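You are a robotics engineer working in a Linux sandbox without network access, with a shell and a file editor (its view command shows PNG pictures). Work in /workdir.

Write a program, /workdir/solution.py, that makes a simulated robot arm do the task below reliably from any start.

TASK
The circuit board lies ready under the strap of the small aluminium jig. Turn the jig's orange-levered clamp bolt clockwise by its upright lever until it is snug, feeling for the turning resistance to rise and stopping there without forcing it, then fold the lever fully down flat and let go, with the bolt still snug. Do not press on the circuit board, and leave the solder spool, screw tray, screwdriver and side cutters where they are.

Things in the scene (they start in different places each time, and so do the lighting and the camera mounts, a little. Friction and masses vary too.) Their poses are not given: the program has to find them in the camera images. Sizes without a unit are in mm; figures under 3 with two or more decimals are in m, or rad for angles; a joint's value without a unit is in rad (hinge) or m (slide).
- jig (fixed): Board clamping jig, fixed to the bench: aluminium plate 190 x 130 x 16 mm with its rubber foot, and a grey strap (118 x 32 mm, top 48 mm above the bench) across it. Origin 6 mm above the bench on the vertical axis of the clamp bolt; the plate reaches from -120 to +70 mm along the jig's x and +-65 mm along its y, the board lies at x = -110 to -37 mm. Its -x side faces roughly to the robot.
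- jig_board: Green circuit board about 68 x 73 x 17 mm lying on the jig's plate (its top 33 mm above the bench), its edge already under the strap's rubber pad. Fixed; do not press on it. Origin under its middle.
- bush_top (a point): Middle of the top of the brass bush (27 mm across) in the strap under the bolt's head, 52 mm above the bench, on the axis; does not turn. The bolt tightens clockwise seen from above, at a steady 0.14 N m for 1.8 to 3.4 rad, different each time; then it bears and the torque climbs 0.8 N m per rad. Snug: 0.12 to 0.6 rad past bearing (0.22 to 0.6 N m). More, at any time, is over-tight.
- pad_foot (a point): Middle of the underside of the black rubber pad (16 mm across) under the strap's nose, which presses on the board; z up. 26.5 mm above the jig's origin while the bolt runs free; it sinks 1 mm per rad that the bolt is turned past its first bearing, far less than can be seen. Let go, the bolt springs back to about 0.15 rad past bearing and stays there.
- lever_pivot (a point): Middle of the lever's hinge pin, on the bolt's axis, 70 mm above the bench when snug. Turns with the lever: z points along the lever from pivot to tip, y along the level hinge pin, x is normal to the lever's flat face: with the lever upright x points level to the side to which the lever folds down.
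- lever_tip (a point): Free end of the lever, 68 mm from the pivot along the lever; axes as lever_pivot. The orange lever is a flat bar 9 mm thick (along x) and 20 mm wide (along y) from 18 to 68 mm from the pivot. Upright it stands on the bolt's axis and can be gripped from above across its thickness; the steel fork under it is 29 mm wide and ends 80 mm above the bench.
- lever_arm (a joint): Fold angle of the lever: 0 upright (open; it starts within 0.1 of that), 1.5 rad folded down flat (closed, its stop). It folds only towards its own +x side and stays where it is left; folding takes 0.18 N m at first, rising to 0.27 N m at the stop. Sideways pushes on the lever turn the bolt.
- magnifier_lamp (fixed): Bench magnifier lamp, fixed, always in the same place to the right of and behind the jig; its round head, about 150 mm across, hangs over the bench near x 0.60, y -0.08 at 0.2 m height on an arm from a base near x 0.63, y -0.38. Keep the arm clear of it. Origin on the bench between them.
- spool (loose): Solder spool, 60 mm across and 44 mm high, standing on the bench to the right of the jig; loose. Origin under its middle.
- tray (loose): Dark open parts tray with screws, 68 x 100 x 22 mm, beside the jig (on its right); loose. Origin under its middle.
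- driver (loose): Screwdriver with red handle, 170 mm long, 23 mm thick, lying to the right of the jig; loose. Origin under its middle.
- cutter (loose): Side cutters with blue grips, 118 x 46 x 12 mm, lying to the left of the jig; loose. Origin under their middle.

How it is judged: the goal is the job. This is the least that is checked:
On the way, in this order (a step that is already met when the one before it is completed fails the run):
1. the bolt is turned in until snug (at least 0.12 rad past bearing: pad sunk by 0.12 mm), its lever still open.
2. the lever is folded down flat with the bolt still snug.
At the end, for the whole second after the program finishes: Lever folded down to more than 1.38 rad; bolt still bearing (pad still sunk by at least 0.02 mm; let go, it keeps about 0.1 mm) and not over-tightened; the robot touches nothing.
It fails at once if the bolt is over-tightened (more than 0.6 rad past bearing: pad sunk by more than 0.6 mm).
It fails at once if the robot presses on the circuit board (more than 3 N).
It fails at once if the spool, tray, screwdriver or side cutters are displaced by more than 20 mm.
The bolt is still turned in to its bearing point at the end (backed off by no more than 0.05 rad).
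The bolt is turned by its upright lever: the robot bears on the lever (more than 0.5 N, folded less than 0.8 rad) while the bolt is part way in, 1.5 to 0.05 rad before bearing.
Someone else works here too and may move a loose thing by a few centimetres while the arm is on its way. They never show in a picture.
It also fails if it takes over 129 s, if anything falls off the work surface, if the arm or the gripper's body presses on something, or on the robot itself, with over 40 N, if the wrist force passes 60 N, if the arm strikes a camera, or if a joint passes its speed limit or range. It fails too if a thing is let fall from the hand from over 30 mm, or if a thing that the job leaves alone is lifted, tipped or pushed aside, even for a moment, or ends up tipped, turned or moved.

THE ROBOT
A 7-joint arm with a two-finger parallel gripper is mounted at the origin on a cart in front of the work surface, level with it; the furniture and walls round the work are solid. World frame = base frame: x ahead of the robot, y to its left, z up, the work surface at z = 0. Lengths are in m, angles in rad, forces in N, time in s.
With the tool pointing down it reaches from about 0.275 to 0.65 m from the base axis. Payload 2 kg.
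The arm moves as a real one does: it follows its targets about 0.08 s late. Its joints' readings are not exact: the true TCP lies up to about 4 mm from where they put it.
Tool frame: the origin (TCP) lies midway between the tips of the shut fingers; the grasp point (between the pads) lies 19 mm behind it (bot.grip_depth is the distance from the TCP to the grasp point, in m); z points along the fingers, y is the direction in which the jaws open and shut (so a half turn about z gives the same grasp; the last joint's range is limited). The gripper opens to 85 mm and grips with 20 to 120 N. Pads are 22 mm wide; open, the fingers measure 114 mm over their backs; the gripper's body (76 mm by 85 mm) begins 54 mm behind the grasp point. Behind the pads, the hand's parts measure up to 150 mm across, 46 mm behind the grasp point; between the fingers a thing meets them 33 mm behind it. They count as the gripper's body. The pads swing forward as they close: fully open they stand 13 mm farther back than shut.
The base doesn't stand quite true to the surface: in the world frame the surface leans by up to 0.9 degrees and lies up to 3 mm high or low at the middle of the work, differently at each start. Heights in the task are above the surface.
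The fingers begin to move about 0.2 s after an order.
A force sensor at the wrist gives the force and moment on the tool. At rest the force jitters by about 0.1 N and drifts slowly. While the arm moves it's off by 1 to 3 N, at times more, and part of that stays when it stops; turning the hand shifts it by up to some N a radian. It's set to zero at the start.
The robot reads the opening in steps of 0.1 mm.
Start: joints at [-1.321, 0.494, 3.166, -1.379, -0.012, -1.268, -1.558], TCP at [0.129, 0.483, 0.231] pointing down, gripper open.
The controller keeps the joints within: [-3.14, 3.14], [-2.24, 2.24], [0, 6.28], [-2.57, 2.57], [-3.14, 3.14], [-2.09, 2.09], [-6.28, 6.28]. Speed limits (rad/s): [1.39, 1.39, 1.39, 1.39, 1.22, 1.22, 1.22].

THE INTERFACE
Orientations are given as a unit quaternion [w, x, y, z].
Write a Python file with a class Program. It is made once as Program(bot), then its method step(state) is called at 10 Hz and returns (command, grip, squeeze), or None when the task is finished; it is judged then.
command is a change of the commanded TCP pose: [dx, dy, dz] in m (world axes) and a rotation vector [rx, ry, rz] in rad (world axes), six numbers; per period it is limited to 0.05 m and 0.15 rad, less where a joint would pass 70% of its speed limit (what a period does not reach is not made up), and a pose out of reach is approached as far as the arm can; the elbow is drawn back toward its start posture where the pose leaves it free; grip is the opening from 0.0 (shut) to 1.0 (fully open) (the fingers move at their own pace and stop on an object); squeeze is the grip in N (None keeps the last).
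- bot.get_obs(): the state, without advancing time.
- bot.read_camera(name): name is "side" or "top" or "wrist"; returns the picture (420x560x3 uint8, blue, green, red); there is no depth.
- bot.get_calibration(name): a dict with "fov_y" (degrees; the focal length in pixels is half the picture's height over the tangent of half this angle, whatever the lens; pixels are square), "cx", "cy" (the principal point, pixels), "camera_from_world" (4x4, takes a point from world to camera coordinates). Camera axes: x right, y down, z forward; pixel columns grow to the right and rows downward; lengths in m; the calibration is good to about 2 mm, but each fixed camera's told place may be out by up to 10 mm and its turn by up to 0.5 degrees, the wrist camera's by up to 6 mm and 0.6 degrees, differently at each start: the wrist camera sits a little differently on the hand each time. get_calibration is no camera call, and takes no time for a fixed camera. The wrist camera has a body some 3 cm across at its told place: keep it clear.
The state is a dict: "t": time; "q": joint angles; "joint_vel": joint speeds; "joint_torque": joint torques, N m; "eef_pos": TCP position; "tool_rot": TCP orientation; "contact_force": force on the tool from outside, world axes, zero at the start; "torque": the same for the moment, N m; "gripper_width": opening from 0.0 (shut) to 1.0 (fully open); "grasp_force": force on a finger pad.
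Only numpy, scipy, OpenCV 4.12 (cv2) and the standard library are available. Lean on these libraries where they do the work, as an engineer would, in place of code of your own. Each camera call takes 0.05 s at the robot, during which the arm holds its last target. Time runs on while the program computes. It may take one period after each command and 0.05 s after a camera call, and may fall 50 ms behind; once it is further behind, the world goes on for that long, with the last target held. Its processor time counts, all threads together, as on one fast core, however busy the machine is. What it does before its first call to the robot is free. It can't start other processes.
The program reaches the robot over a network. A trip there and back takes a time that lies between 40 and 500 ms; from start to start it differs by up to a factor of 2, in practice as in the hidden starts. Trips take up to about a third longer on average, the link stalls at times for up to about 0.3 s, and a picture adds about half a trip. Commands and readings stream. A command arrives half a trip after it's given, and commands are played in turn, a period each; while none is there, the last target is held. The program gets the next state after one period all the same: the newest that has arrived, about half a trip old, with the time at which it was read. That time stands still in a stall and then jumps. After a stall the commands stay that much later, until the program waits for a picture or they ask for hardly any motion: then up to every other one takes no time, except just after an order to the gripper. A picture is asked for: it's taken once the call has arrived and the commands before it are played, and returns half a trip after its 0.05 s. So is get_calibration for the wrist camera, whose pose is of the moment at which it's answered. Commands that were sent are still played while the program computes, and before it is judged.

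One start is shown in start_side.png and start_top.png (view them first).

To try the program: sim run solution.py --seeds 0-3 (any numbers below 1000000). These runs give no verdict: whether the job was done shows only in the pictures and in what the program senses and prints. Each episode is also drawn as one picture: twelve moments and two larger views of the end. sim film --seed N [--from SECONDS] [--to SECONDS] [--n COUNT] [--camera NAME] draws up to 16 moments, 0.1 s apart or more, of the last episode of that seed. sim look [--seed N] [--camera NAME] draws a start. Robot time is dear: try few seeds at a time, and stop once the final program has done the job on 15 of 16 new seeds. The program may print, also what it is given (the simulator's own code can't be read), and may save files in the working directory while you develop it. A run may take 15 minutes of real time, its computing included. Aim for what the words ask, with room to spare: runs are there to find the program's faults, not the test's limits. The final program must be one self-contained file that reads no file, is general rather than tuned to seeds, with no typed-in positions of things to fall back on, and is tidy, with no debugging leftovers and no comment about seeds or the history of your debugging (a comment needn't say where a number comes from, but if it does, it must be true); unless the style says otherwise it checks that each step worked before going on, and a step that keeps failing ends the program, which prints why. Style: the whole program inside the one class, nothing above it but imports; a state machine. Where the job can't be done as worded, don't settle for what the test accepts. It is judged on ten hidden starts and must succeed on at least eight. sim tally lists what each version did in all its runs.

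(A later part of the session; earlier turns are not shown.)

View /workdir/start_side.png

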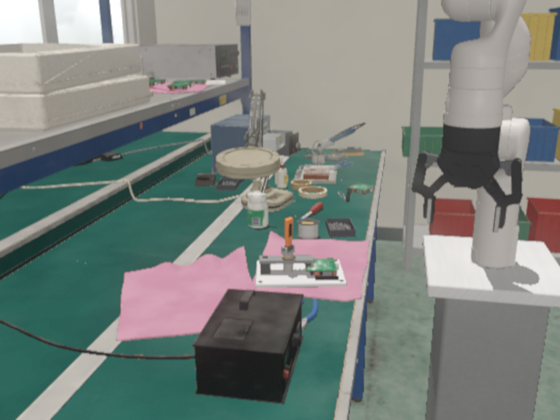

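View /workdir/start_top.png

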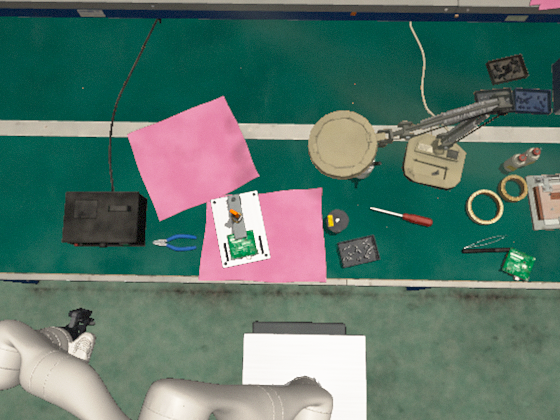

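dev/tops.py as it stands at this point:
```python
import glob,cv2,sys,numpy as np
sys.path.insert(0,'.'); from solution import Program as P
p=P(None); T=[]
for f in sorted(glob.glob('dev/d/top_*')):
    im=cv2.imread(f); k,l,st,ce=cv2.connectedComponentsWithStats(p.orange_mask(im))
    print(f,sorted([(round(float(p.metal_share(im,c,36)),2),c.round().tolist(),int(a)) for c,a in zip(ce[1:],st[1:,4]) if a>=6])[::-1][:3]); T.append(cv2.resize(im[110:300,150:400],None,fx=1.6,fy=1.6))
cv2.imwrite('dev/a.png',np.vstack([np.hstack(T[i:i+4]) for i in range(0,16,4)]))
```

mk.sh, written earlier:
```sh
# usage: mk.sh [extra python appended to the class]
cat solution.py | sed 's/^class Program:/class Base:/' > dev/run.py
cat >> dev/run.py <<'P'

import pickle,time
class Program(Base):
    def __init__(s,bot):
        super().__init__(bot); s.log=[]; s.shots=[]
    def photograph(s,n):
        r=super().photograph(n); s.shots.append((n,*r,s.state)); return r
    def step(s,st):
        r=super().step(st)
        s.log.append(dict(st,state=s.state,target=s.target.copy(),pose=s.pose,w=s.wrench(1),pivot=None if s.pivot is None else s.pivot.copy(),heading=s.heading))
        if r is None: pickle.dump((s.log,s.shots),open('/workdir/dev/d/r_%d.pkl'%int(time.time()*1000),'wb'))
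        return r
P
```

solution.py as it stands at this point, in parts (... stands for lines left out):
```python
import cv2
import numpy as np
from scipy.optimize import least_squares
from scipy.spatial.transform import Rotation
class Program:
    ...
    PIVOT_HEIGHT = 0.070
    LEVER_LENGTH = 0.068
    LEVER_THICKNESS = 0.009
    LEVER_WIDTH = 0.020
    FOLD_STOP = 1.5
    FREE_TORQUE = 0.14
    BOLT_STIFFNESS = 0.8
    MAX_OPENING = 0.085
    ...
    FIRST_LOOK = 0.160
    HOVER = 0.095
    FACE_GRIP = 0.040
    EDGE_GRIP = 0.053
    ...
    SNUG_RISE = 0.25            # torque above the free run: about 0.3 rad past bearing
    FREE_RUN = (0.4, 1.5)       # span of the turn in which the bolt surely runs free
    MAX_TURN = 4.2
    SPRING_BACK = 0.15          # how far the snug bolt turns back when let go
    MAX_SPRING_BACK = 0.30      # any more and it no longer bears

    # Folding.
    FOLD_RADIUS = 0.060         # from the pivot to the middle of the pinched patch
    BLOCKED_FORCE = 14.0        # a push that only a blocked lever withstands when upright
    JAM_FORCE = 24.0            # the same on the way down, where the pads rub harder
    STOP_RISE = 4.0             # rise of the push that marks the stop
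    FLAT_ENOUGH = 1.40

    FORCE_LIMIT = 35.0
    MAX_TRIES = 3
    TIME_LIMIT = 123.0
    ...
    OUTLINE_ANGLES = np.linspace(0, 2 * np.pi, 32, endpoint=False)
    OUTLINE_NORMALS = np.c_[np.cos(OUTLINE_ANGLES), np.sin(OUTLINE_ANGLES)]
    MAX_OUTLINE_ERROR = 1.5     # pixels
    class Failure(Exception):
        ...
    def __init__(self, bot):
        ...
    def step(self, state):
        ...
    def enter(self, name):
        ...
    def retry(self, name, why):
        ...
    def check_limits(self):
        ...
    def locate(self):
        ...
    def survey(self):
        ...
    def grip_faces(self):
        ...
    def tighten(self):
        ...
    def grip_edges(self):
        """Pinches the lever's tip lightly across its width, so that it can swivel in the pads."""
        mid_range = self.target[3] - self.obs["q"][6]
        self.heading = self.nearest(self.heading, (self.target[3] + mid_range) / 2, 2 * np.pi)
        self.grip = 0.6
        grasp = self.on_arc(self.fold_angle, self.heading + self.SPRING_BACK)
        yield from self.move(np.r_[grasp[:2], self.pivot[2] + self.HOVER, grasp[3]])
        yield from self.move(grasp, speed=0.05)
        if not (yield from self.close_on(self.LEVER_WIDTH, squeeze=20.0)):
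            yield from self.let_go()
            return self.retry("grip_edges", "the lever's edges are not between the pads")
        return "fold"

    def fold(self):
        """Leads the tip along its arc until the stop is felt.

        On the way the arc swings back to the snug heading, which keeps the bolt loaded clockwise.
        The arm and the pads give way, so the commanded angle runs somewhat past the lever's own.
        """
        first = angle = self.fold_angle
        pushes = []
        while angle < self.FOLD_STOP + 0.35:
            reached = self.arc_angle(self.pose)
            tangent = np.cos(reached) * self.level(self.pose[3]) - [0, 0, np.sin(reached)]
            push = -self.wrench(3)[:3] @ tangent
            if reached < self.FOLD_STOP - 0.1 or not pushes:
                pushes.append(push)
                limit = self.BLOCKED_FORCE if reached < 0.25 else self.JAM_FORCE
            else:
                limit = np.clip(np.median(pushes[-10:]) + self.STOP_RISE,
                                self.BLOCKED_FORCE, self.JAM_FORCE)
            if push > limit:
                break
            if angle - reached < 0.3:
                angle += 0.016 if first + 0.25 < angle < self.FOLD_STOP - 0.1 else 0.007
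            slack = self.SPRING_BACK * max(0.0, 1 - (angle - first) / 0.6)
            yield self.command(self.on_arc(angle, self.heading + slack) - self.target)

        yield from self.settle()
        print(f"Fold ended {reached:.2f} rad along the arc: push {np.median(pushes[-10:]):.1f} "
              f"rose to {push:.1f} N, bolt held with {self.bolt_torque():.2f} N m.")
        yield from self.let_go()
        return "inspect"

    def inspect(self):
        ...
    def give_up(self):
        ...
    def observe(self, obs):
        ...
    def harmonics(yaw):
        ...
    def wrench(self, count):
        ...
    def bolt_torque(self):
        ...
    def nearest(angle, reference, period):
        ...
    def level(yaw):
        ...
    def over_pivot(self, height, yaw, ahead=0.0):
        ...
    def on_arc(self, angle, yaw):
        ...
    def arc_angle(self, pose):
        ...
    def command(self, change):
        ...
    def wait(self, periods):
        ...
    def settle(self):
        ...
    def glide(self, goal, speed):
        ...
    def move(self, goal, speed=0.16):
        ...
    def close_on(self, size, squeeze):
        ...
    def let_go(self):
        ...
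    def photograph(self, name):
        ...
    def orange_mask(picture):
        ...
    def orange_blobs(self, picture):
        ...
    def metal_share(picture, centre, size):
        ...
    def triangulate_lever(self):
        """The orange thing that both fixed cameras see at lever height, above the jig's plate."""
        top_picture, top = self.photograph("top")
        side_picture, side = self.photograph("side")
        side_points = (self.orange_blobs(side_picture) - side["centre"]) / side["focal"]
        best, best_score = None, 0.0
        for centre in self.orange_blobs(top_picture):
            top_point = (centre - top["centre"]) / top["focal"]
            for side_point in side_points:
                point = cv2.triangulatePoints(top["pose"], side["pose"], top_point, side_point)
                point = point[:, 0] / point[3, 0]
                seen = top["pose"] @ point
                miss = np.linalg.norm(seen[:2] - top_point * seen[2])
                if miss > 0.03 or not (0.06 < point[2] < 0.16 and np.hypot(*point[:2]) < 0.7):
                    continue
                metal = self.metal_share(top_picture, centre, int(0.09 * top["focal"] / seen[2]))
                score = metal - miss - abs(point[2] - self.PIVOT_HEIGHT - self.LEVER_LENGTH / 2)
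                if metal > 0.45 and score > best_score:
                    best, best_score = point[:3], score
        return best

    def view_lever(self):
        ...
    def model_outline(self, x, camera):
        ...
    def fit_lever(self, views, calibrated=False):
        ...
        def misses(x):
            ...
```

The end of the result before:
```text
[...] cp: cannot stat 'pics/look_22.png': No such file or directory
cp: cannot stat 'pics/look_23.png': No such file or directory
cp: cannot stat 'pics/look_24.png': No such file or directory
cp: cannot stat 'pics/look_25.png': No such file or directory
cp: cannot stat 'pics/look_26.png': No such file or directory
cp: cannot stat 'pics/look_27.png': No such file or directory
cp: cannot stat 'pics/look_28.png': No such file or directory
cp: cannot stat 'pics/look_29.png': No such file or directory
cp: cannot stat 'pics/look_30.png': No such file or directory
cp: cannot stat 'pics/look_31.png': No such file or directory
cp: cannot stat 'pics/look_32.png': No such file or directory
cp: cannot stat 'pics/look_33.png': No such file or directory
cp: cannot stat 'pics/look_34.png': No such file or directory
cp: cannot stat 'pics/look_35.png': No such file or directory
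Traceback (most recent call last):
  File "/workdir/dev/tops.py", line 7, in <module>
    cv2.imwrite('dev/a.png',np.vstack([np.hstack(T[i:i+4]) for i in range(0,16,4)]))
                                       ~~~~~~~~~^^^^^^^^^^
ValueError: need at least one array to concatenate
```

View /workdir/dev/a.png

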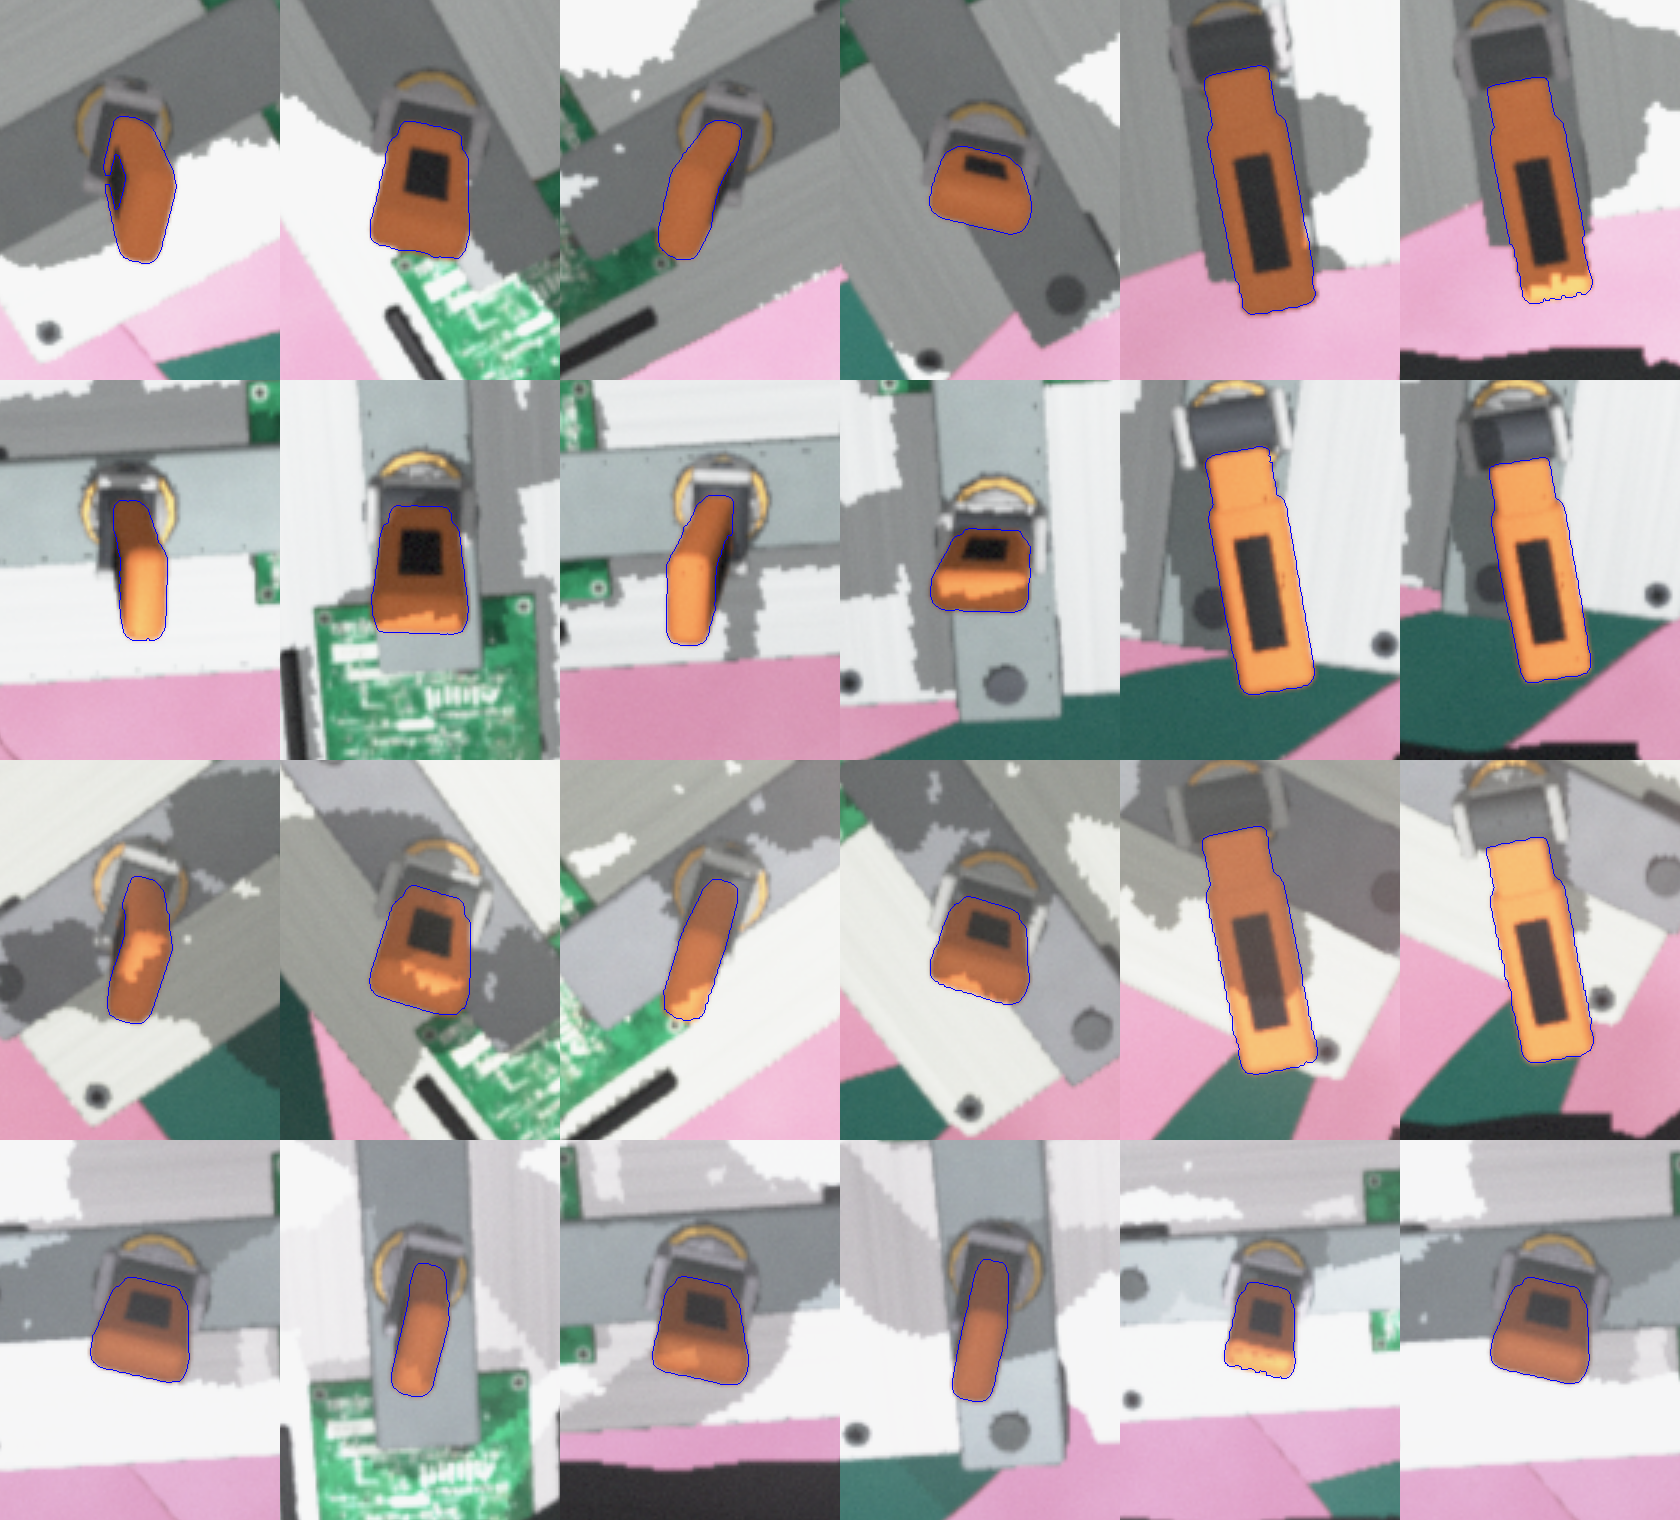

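```bash
cd /workdir; for i in $(seq 20 35); do cp $(sim look --seed $i --camera top | awk '/picture/{print $2}') dev/d/top_$i.png; done; python3 dev/tops.py
sh dev/mk.sh '    def grip_faces(s):
        s.heading+=np.pi
        return (yield from super().grip_faces())
    def fold(s):
        s.n=getattr(s,"n",0)+1
        s.FOLD_STOP=1.0 if s.n==2 else 1.5
        r=yield from super().fold()
        s.FOLD_STOP=1.5
        return r'; sim run dev/run.py --seeds 4
```

View /workdir/dev/a.png

```text
dev/d/top_20.png [(0.93, [227.0, 208.0], 51), (0.45, [340.0, 13.0], 15), (0.38, [524.0, 145.0], 27)]
dev/d/top_21.png [(0.91, [228.0, 210.0], 43), (0.69, [554.0, 198.0], 18), (0.61, [542.0, 214.0], 744)]
dev/d/top_22.png [(0.93, [251.0, 220.0], 55), (0.52, [546.0, 211.0], 784), (0.38, [534.0, 159.0], 24)]
dev/d/top_23.png [(0.9, [225.0, 203.0], 58), (0.32, [522.0, 155.0], 34), (0.28, [347.0, 16.0], 19)]
dev/d/top_24.png [(0.93, [244.0, 211.0], 41), (0.4, [550.0, 197.0], 434), (0.38, [542.0, 144.0], 14)]
dev/d/top_25.png [(0.95, [253.0, 215.0], 44), (0.62, [559.0, 194.0], 8), (0.39, [525.0, 153.0], 31)]
dev/d/top_26.png [(0.93, [245.0, 212.0], 44), (0.64, [545.0, 216.0], 552), (0.38, [354.0, 20.0], 18)]
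dev/d/top_27.png [(0.93, [239.0, 201.0], 47), (0.56, [559.0, 195.0], 18), (0.38, [539.0, 202.0], 868)]
dev/d/top_28.png [(0.9, [214.0, 209.0], 61), (0.86, [551.0, 168.0], 7), (0.83, [547.0, 179.0], 279)]
dev/d/top_29.png [(0.93, [237.0, 227.0], 62), (0.43, [353.0, 24.0], 17), (0.37, [536.0, 162.0], 24)]
dev/d/top_30.png [(0.92, [243.0, 212.0], 57), (0.71, [546.0, 202.0], 526), (0.4, [535.0, 151.0], 13)]
dev/d/top_31.png [(0.88, [250.0, 203.0], 56), (0.63, [549.0, 163.0], 17), (0.47, [540.0, 180.0], 642)]
dev/d/top_32.png [(0.94, [230.0, 220.0], 37), (0.6, [549.0, 186.0], 8), (0.57, [555.0, 185.0], 12)]
dev/d/top_33.png [(0.94, [238.0, 219.0], 46), (0.41, [549.0, 238.0], 561), (0.29, [371.0, 33.0], 14)]
dev/d/top_34.png [(0.93, [222.0, 218.0], 47), (0.33, [532.0, 137.0], 35), (0.26, [546.0, 187.0], 692)]
dev/d/top_35.png [(0.92, [237.0, 215.0], 43), (0.41, [339.0, 232.0], 41), (0.37, [532.0, 152.0], 25)]
seed 4: ran (100.95 s, 0.4 s of it while the program computed)
  peaks (forces smoothed over 0.04 s; joint_speed as a share of its limit): {'wrist_N': 20.24, 'joint_speed': 0.59}
  printed:
      fit t=4.6 1 {'pivot': [0.4848, 0.172, 0.0698], 'heading': 1.1254, 'fold': 0.0665, 'camera_error': [0.0, -0.0001, 0.0002, 0.0, 0.0014, 0.0003], 'error': 0.1973}
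      fit t=19.1 5 {'pivot': [0.4863, 0.173, 0.0696], 'heading': 1.0765, 'fold': 0.071, 'camera_error': [0.0016, -0.0024, -0.0, -0.0028, 0.0004, -0.0003], 'error': 0.2744}
    Lever at [0.4863 0.173  0.0696], leaning 0.071 rad.
    Snug after 2.24 rad: 0.14 rose to 0.38 N m.
    Fold ended 0.10 rad along the arc: push 11.4 rose to 14.0 N, bolt held with 0.27 N m.
      fit t=52.9 2 {'pivot': [0.4862, 0.1733, 0.0697], 'heading': 2.1846, 'fold': -0.0057, 'camera_error': [0.0016, -0.0024, -0.0, -0.0028, 0.0004, -0.0003], 'error': 0.1479}
    Lever seen at -0.01 rad, bolt sprung back 0.21 rad.
    Trying again: the lever does not fold to that side.
    Fold ended 1.24 rad along the arc: push 12.8 rose to 11.3 N, bolt held with 0.34 N m.
      fit t=81.0 2 {'pivot': [0.4854, 0.1738, 0.0697], 'heading': -0.9542, 'fold': 1.2263, 'camera_error': [0.0016, -0.0024, -0.0, -0.0028, 0.0004, -0.0003], 'error': 0.4081}
    Lever seen at 1.23 rad, bolt sprung back 0.21 rad.
    Trying again: the lever is not down flat.
    Fold ended 1.52 rad along the arc: push 9.6 rose to 14.1 N, bolt held with 0.32 N m.
      fit t=98.5 2 {'pivot': [0.4855, 0.1736, 0.0698], 'heading': -0.9601, 'fold': 1.4648, 'camera_error': [0.0016, -0.0024, -0.0, -0.0028, 0.0004, -0.0003], 'error': 0.3456}
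    Lever seen at 1.46 rad, bolt sprung back 0.21 rad.
    Done: the bolt is snug and its lever is down.
seed 4 drawn, picture: /workdir/pics/film_7_4.png
1 run
```

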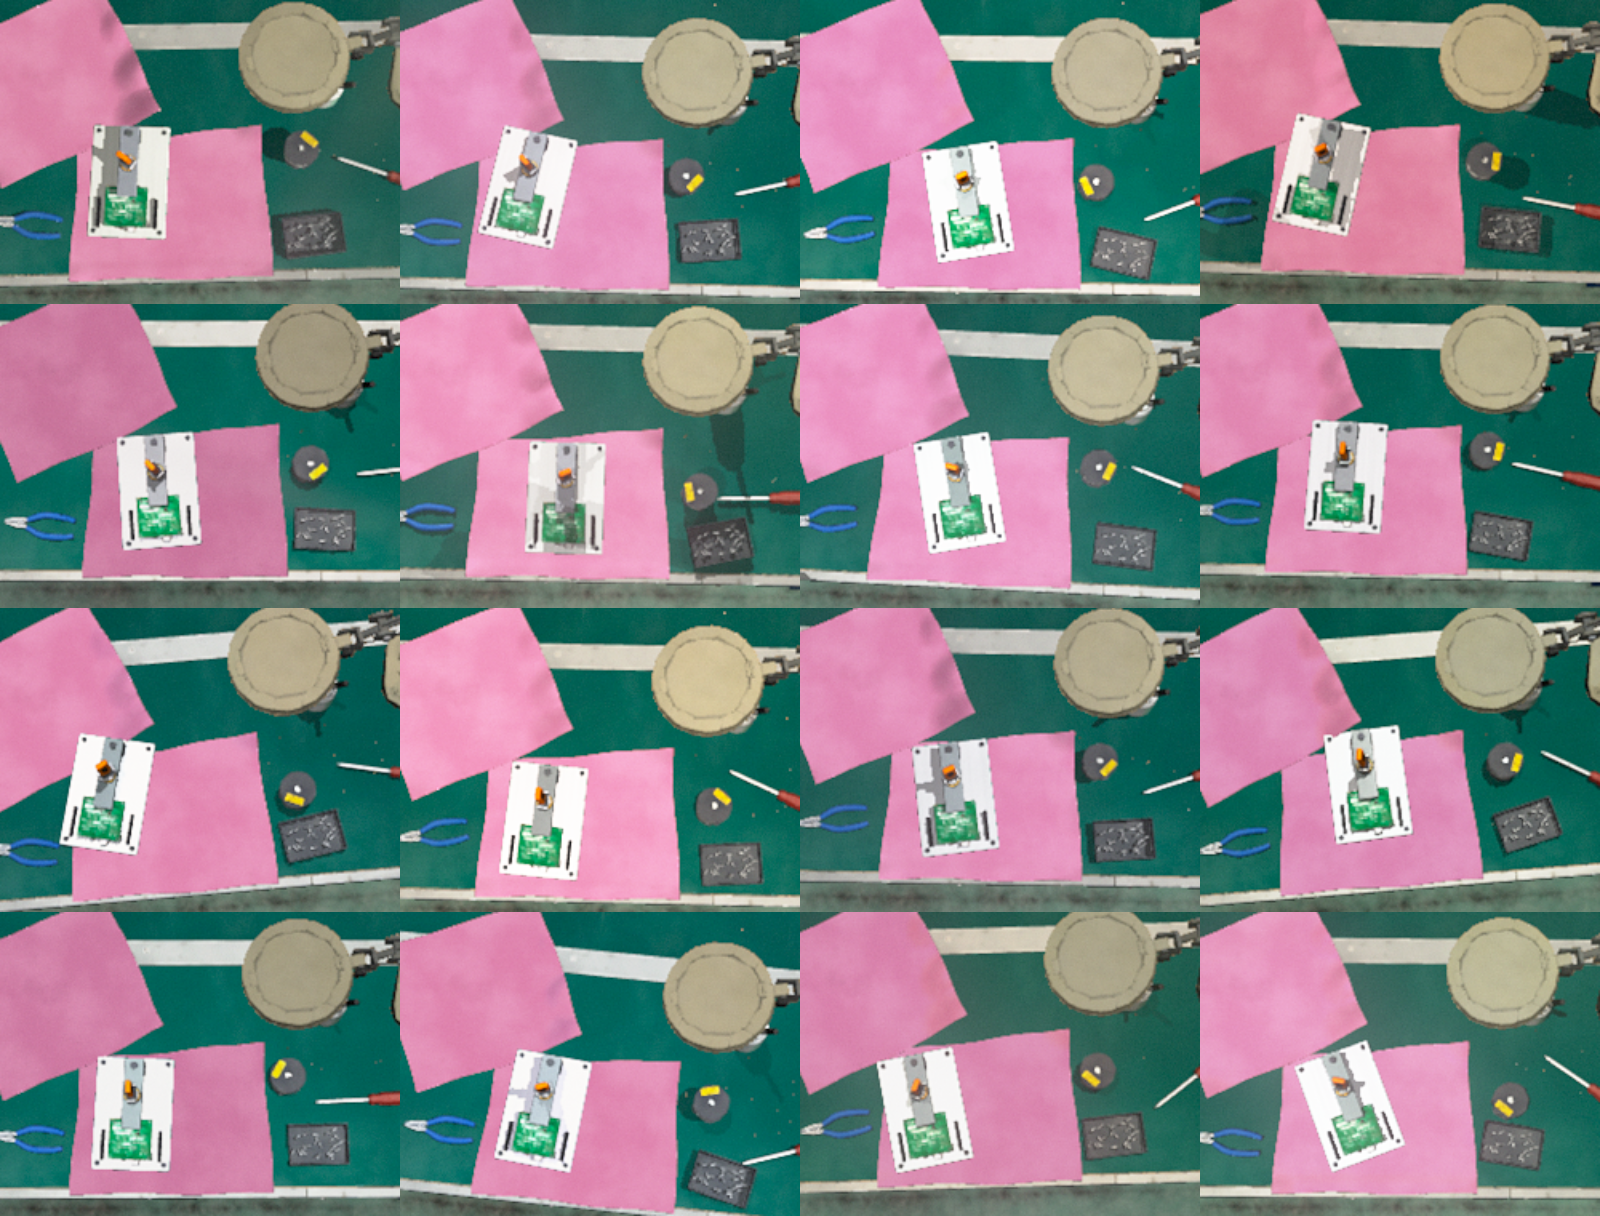

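```bash
cd /workdir; python3 - <<'E'
s=open('solution.py').read()
def rep(a,b):
    global s
    assert s.count(a)==1,a
    s=s.replace(a,b)
rep("metal > 0.45","metal > 0.6")
rep("        mid_range = self","        # Of the equivalent yaws, take one that is near and also suits the last joint's range.\n        mid_range = self")
rep("# a push that only a blocked lever withstands when upright","# more than a lever that is free to fold takes at first")
rep('''        print(f"Fold ended {reached:.2f} rad along the arc: push {np.median(pushes[-10:]):.1f} "
              f"rose to {push:.1f} N, bolt held with {self.bolt_torque():.2f} N m.")''','''        print(f"Fold ended {reached:.2f} rad along the arc: push {np.median(pushes[-10:]):.1f} N, "
              f"then {push:.1f} N; bolt held with {self.bolt_torque():.2f} N m.")''')
open('solution.py','w').write(s)
E
awk 'length>100' solution.py; sim run solution.py --seeds 100-103
```

```text
seed 100: ran (68.3 s, 0.24 s of it while the program computed)
  peaks (forces smoothed over 0.04 s; joint_speed as a share of its limit): {'wrist_N': 22.49, 'joint_speed': 0.59}
  printed:
    Lever at [0.4801 0.1814 0.0707], leaning 0.046 rad.
    Snug after 2.17 rad: 0.14 rose to 0.38 N m.
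    Fold ended 1.55 rad along the arc: push 11.0 N, then 15.2 N; bolt held with 0.24 N m.
    Lever seen at 1.50 rad, bolt sprung back 0.20 rad.
    Done: the bolt is snug and its lever is down.
seed 101: ran (75.85 s, 0.25 s of it while the program computed)
  peaks (forces smoothed over 0.04 s; joint_speed as a share of its limit): {'wrist_N': 17.92, 'joint_speed': 0.59}
  printed:
    Lever at [0.4843 0.1583 0.0707], leaning 0.019 rad.
    Snug after 3.14 rad: 0.13 rose to 0.37 N m.
    Fold ended 1.56 rad along the arc: push 8.9 N, then 14.0 N; bolt held with 0.33 N m.
    Lever seen at 1.50 rad, bolt sprung back 0.18 rad.
    Done: the bolt is snug and its lever is down.
seed 102: ran (74.17 s, 0.21 s of it while the program computed)
  peaks (forces smoothed over 0.04 s; joint_speed as a share of its limit): {'wrist_N': 20.25, 'joint_speed': 0.59}
  printed:
    Lever at [0.4421 0.1793 0.0694], leaning 0.055 rad.
    Snug after 3.51 rad: 0.14 rose to 0.38 N m.
    Fold ended 1.56 rad along the arc: push 10.3 N, then 14.4 N; bolt held with 0.20 N m.
    Lever seen at 1.55 rad, bolt sprung back 0.19 rad.
    Done: the bolt is snug and its lever is down.
seed 103: ran (70.52 s, 0.4 s of it while the program computed)
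  peaks (forces smoothed over 0.04 s; joint_speed as a share of its limit): {'wrist_N': 18.36, 'joint_speed': 0.59}
  printed:
    Lever at [0.4499 0.1455 0.0734], leaning 0.095 rad.
    Snug after 3.67 rad: 0.13 rose to 0.38 N m.
    Fold ended 1.59 rad along the arc: push 7.9 N, then 14.6 N; bolt held with 0.37 N m.
    Lever seen at 1.65 rad, bolt sprung back 0.19 rad.
    Done: the bolt is snug and its lever is down.
seed 100 drawn, picture: /workdir/pics/film_11_100.png
seed 101 drawn, picture: /workdir/pics/film_11_101.png
seed 102 drawn, picture: /workdir/pics/film_11_102.png
seed 103 drawn, picture: /workdir/pics/film_11_103.png
4 run
```

View /workdir/pics/film_11_103.png

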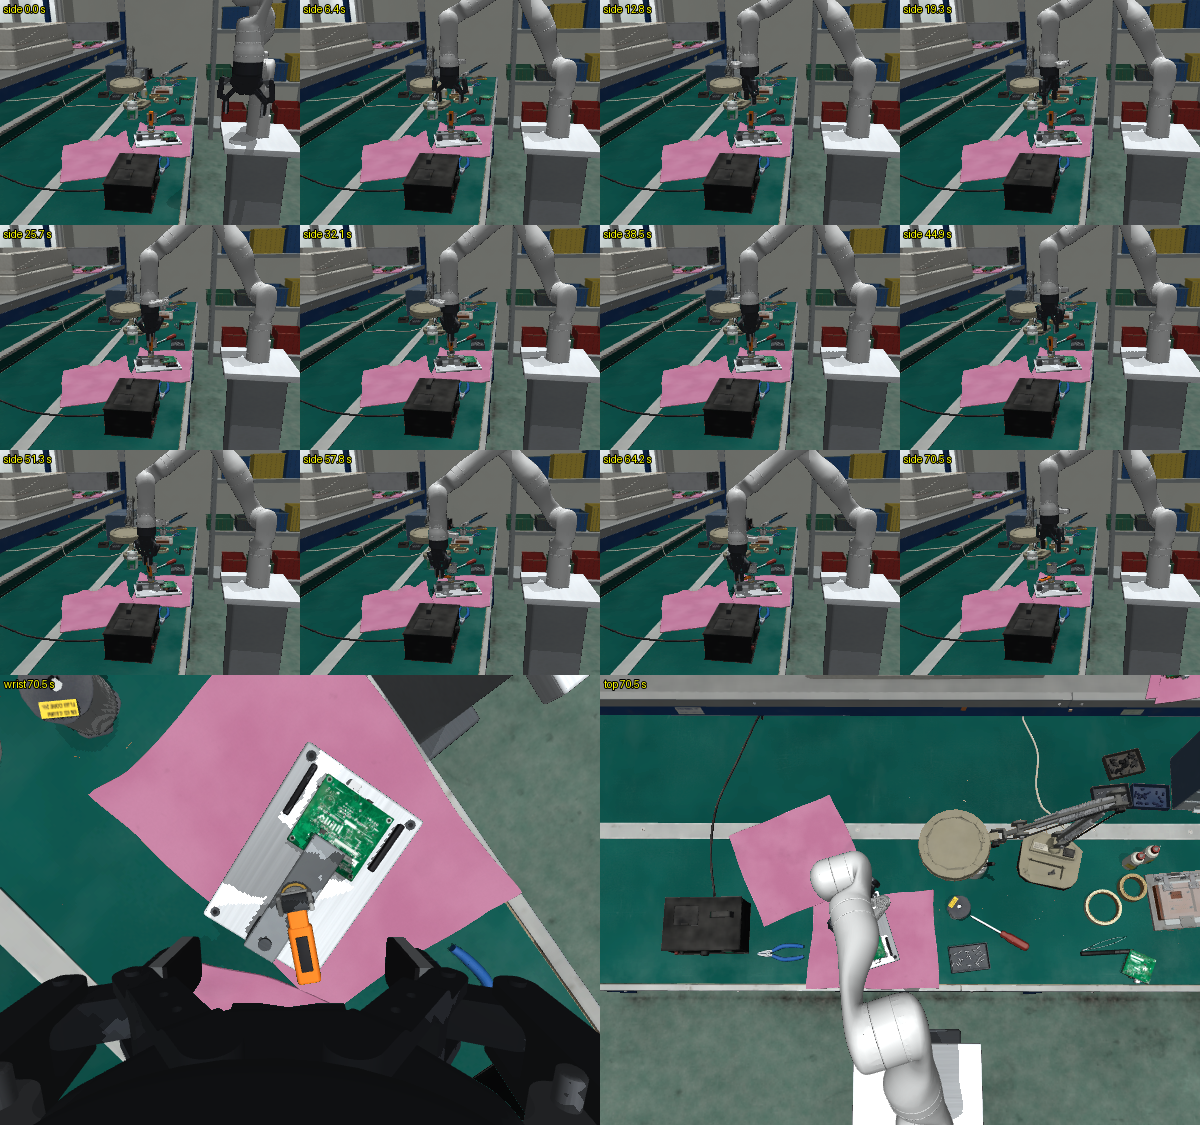

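```bash
cd /workdir; sim run solution.py --seeds 104-109 | grep -v drawn
```

```text
seed 104: ran (75.95 s, 0.37 s of it while the program computed)
  peaks (forces smoothed over 0.04 s; joint_speed as a share of its limit): {'wrist_N': 18.08, 'joint_speed': 0.59}
  printed:
    Lever at [0.4799 0.1903 0.0716], leaning 0.060 rad.
    Snug after 3.32 rad: 0.14 rose to 0.38 N m.
    Fold ended 1.57 rad along the arc: push 9.9 N, then 14.2 N; bolt held with 0.25 N m.
    Lever seen at 1.50 rad, bolt sprung back 0.18 rad.
    Done: the bolt is snug and its lever is down.
seed 105: ran (65.25 s, 0.37 s of it while the program computed)
  peaks (forces smoothed over 0.04 s; joint_speed as a share of its limit): {'wrist_N': 18.6, 'joint_speed': 0.59}
  printed:
    Lever at [0.4693 0.2209 0.0714], leaning 0.077 rad.
    Snug after 2.77 rad: 0.14 rose to 0.38 N m.
    Fold ended 1.56 rad along the arc: push 10.9 N, then 15.0 N; bolt held with 0.19 N m.
    Lever seen at 1.45 rad, bolt sprung back 0.19 rad.
    Done: the bolt is snug and its lever is down.
seed 106: ran (75.0 s, 0.28 s of it while the program computed)
  peaks (forces smoothed over 0.04 s; joint_speed as a share of its limit): {'wrist_N': 18.76, 'joint_speed': 0.59}
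  printed:
    Lever at [0.4866 0.1254 0.0714], leaning 0.057 rad.
    Snug after 3.35 rad: 0.14 rose to 0.39 N m.
    Fold ended 1.56 rad along the arc: push 8.3 N, then 14.0 N; bolt held with 0.41 N m.
    Lever seen at 1.46 rad, bolt sprung back 0.20 rad.
    Done: the bolt is snug and its lever is down.
seed 107: ran (71.98 s, 0.39 s of it while the program computed)
  peaks (forces smoothed over 0.04 s; joint_speed as a share of its limit): {'wrist_N': 19.13, 'joint_speed': 0.59}
  printed:
    Lever at [0.4695 0.1701 0.0696], leaning 0.048 rad.
    Snug after 2.27 rad: 0.13 rose to 0.38 N m.
    Fold ended 1.58 rad along the arc: push 8.6 N, then 14.3 N; bolt held with 0.37 N m.
    Lever seen at 1.52 rad, bolt sprung back 0.20 rad.
    Done: the bolt is snug and its lever is down.
seed 108: ran (64.74 s, 0.31 s of it while the program computed)
  peaks (forces smoothed over 0.04 s; joint_speed as a share of its limit): {'wrist_N': 18.25, 'joint_speed': 0.59}
  printed:
    Lever at [0.4796 0.1845 0.0706], leaning 0.029 rad.
    Snug after 2.80 rad: 0.14 rose to 0.38 N m.
    Fold ended 1.56 rad along the arc: push 8.6 N, then 14.6 N; bolt held with 0.38 N m.
    Lever seen at 1.50 rad, bolt sprung back 0.20 rad.
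    Done: the bolt is snug and its lever is down.
seed 109: ran (76.03 s, 0.33 s of it while the program computed)
  peaks (forces smoothed over 0.04 s; joint_speed as a share of its limit): {'wrist_N': 18.75, 'joint_speed': 0.59}
  printed:
    Lever at [0.4628 0.2071 0.0713], leaning 0.070 rad.
    Snug after 3.55 rad: 0.14 rose to 0.37 N m.
    Fold ended 1.55 rad along the arc: push 11.1 N, then 15.4 N; bolt held with 0.24 N m.
    Lever seen at 1.50 rad, bolt sprung back 0.20 rad.
    Done: the bolt is snug and its lever is down.
6 run
```

```bash
cd /workdir; sim run solution.py --seeds 110-115 | grep -v drawn; sim tally; python3 - <<'E'
import glob,cv2,numpy as np
T=[cv2.resize(cv2.imread(sorted(glob.glob('pics/film_*_%d.png'%s))[-1])[675:,:600],(400,300),interpolation=cv2.INTER_AREA) for s in range(100,116)]
cv2.imwrite('dev/a.png',np.vstack([np.hstack(T[i:i+4]) for i in range(0,16,4)]))
E
```

View /workdir/dev/a.png

```text
seed 110: ran (64.05 s, 0.36 s of it while the program computed)
  peaks (forces smoothed over 0.04 s; joint_speed as a share of its limit): {'wrist_N': 18.42, 'joint_speed': 0.59}
  printed:
    Lever at [0.4834 0.173  0.0715], leaning 0.032 rad.
    Snug after 2.40 rad: 0.14 rose to 0.38 N m.
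    Fold ended 1.55 rad along the arc: push 11.4 N, then 15.5 N; bolt held with 0.20 N m.
    Lever seen at 1.45 rad, bolt sprung back 0.20 rad.
    Done: the bolt is snug and its lever is down.
seed 111: ran (69.32 s, 0.27 s of it while the program computed)
  peaks (forces smoothed over 0.04 s; joint_speed as a share of its limit): {'wrist_N': 19.82, 'joint_speed': 0.59}
  printed:
    Lever at [0.4455 0.1983 0.0717], leaning 0.014 rad.
    Snug after 2.84 rad: 0.14 rose to 0.38 N m.
    Fold ended 1.55 rad along the arc: push 10.8 N, then 15.1 N; bolt held with 0.18 N m.
    Lever seen at 1.50 rad, bolt sprung back 0.20 rad.
    Done: the bolt is snug and its lever is down.
seed 112: ran (73.86 s, 0.38 s of it while the program computed)
  peaks (forces smoothed over 0.04 s; joint_speed as a share of its limit): {'wrist_N': 17.48, 'joint_speed': 0.59}
  printed:
    Lever at [0.4387 0.2068 0.0697], leaning 0.027 rad.
    Snug after 3.24 rad: 0.14 rose to 0.39 N m.
    Fold ended 1.56 rad along the arc: push 9.5 N, then 14.3 N; bolt held with 0.39 N m.
    Lever seen at 1.51 rad, bolt sprung back 0.22 rad.
    Done: the bolt is snug and its lever is down.
seed 113: ran (69.34 s, 0.31 s of it while the program computed)
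  peaks (forces smoothed over 0.04 s; joint_speed as a share of its limit): {'wrist_N': 21.22, 'joint_speed': 0.59}
  printed:
    Lever at [0.4377 0.1363 0.0715], leaning 0.092 rad.
    Snug after 3.47 rad: 0.14 rose to 0.40 N m.
    Fold ended 1.56 rad along the arc: push 11.6 N, then 16.1 N; bolt held with 0.18 N m.
    Lever seen at 1.47 rad, bolt sprung back 0.21 rad.
    Done: the bolt is snug and its lever is down.
seed 114: ran (73.77 s, 0.33 s of it while the program computed)
  peaks (forces smoothed over 0.04 s; joint_speed as a share of its limit): {'wrist_N': 17.63, 'joint_speed': 0.59}
  printed:
    Lever at [0.4451 0.1505 0.0687], leaning 0.058 rad.
    Snug after 3.58 rad: 0.14 rose to 0.39 N m.
    Fold ended 1.55 rad along the arc: push 9.9 N, then 14.1 N; bolt held with 0.30 N m.
    Lever seen at 1.52 rad, bolt sprung back 0.21 rad.
    Done: the bolt is snug and its lever is down.
seed 115: ran (69.71 s, 0.38 s of it while the program computed)
  peaks (forces smoothed over 0.04 s; joint_speed as a share of its limit): {'wrist_N': 18.35, 'joint_speed': 0.59}
  printed:
    Lever at [0.4726 0.1824 0.0683], leaning 0.084 rad.
    Snug after 3.10 rad: 0.14 rose to 0.38 N m.
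    Fold ended 1.58 rad along the arc: push 9.0 N, then 14.5 N; bolt held with 0.36 N m.
    Lever seen at 1.54 rad, bolt sprung back 0.20 rad.
    Done: the bolt is snug and its lever is down.
6 run
version 1, dev/ex1.py: 1 runs, on seeds 0; peak wrist force 2 N, highest fall 0 mm, largest shift of a thing to be left alone 0 mm
version 2, dev/run.py: 1 runs, on seeds 0; peak wrist force 13 N, highest fall 0 mm, largest shift of a thing to be left alone 0 mm
version 3, dev/run.py: 3 runs, on seeds 1-3; peak wrist force 20 N, highest fall 0 mm, largest shift of a thing to be left alone 0 mm
version 4, dev/run.py: 1 runs, on seeds 4; peak wrist force 2 N, highest fall 0 mm, largest shift of a thing to be left alone 0 mm
version 5, dev/run.py: 1 runs, on seeds 4; peak wrist force 20 N, highest fall 0 mm, largest shift of a thing to be left alone 0 mm
version 6, solution.py as it stands: 16 runs, on seeds 100-115; peak wrist force 22 N, highest fall 0 mm, largest shift of a thing to be left alone 0 mm
```

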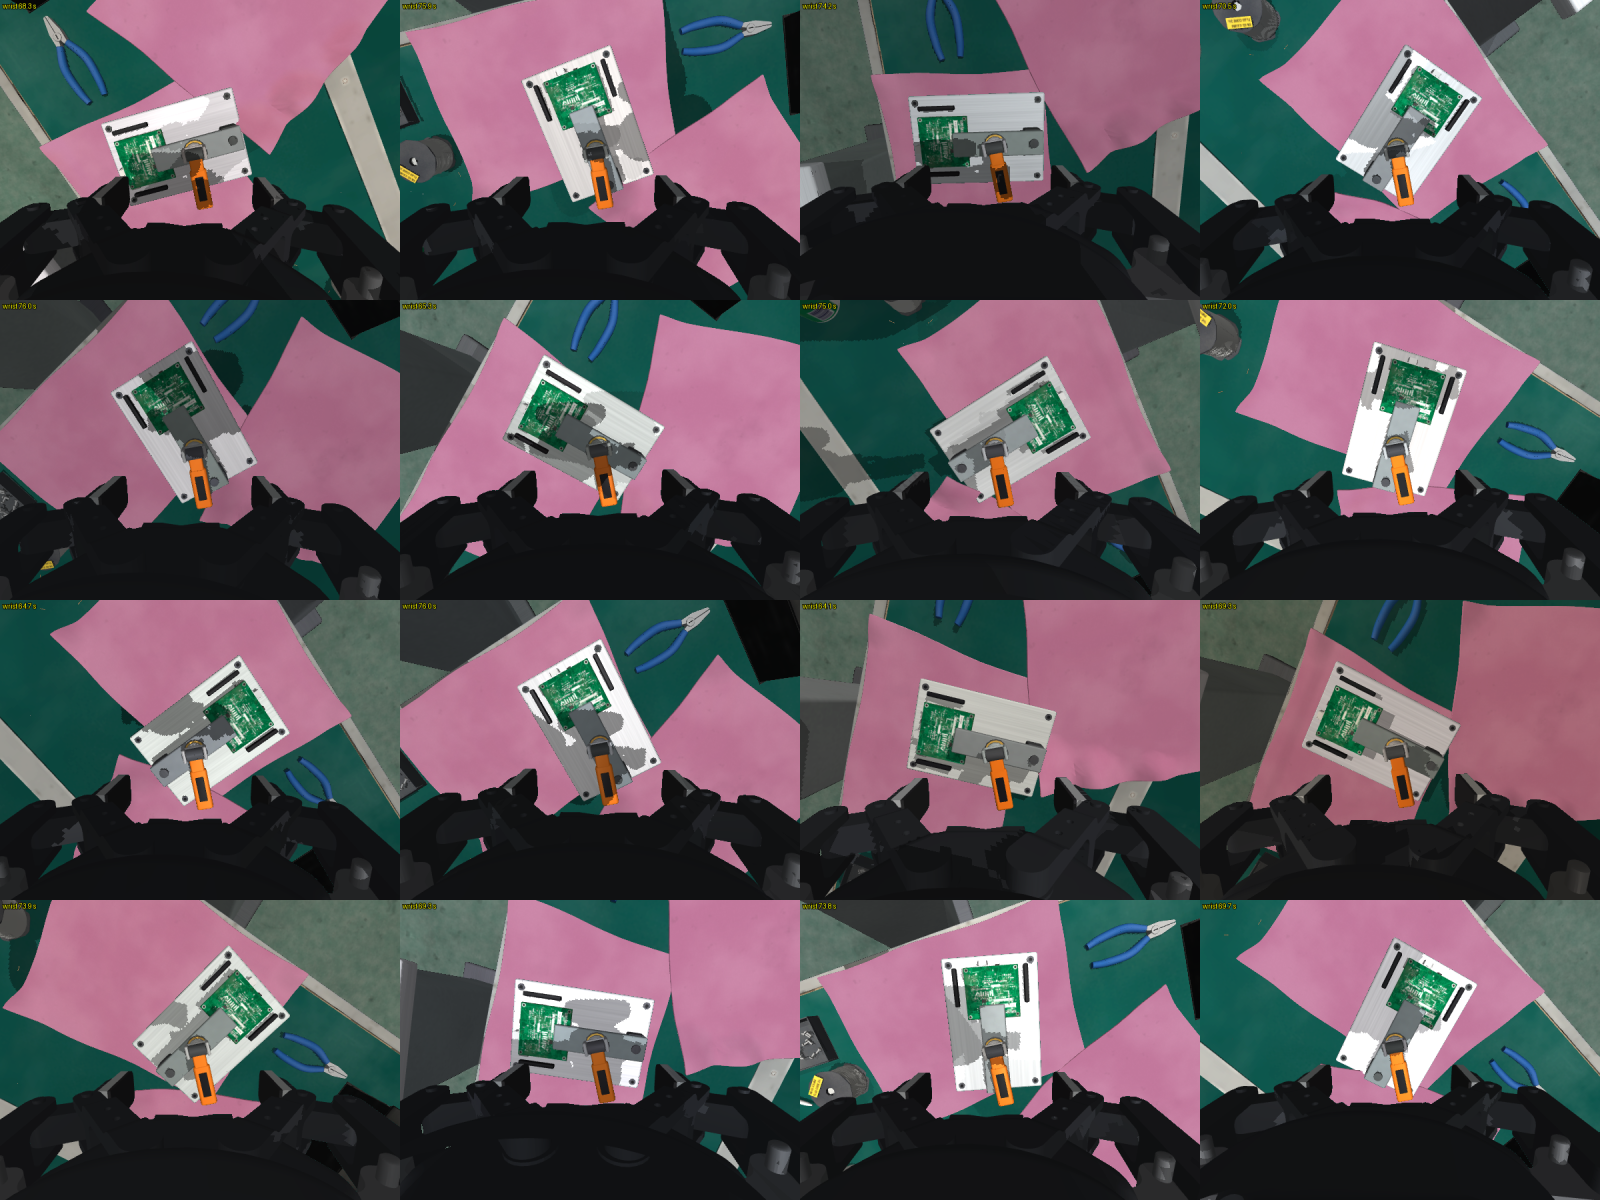

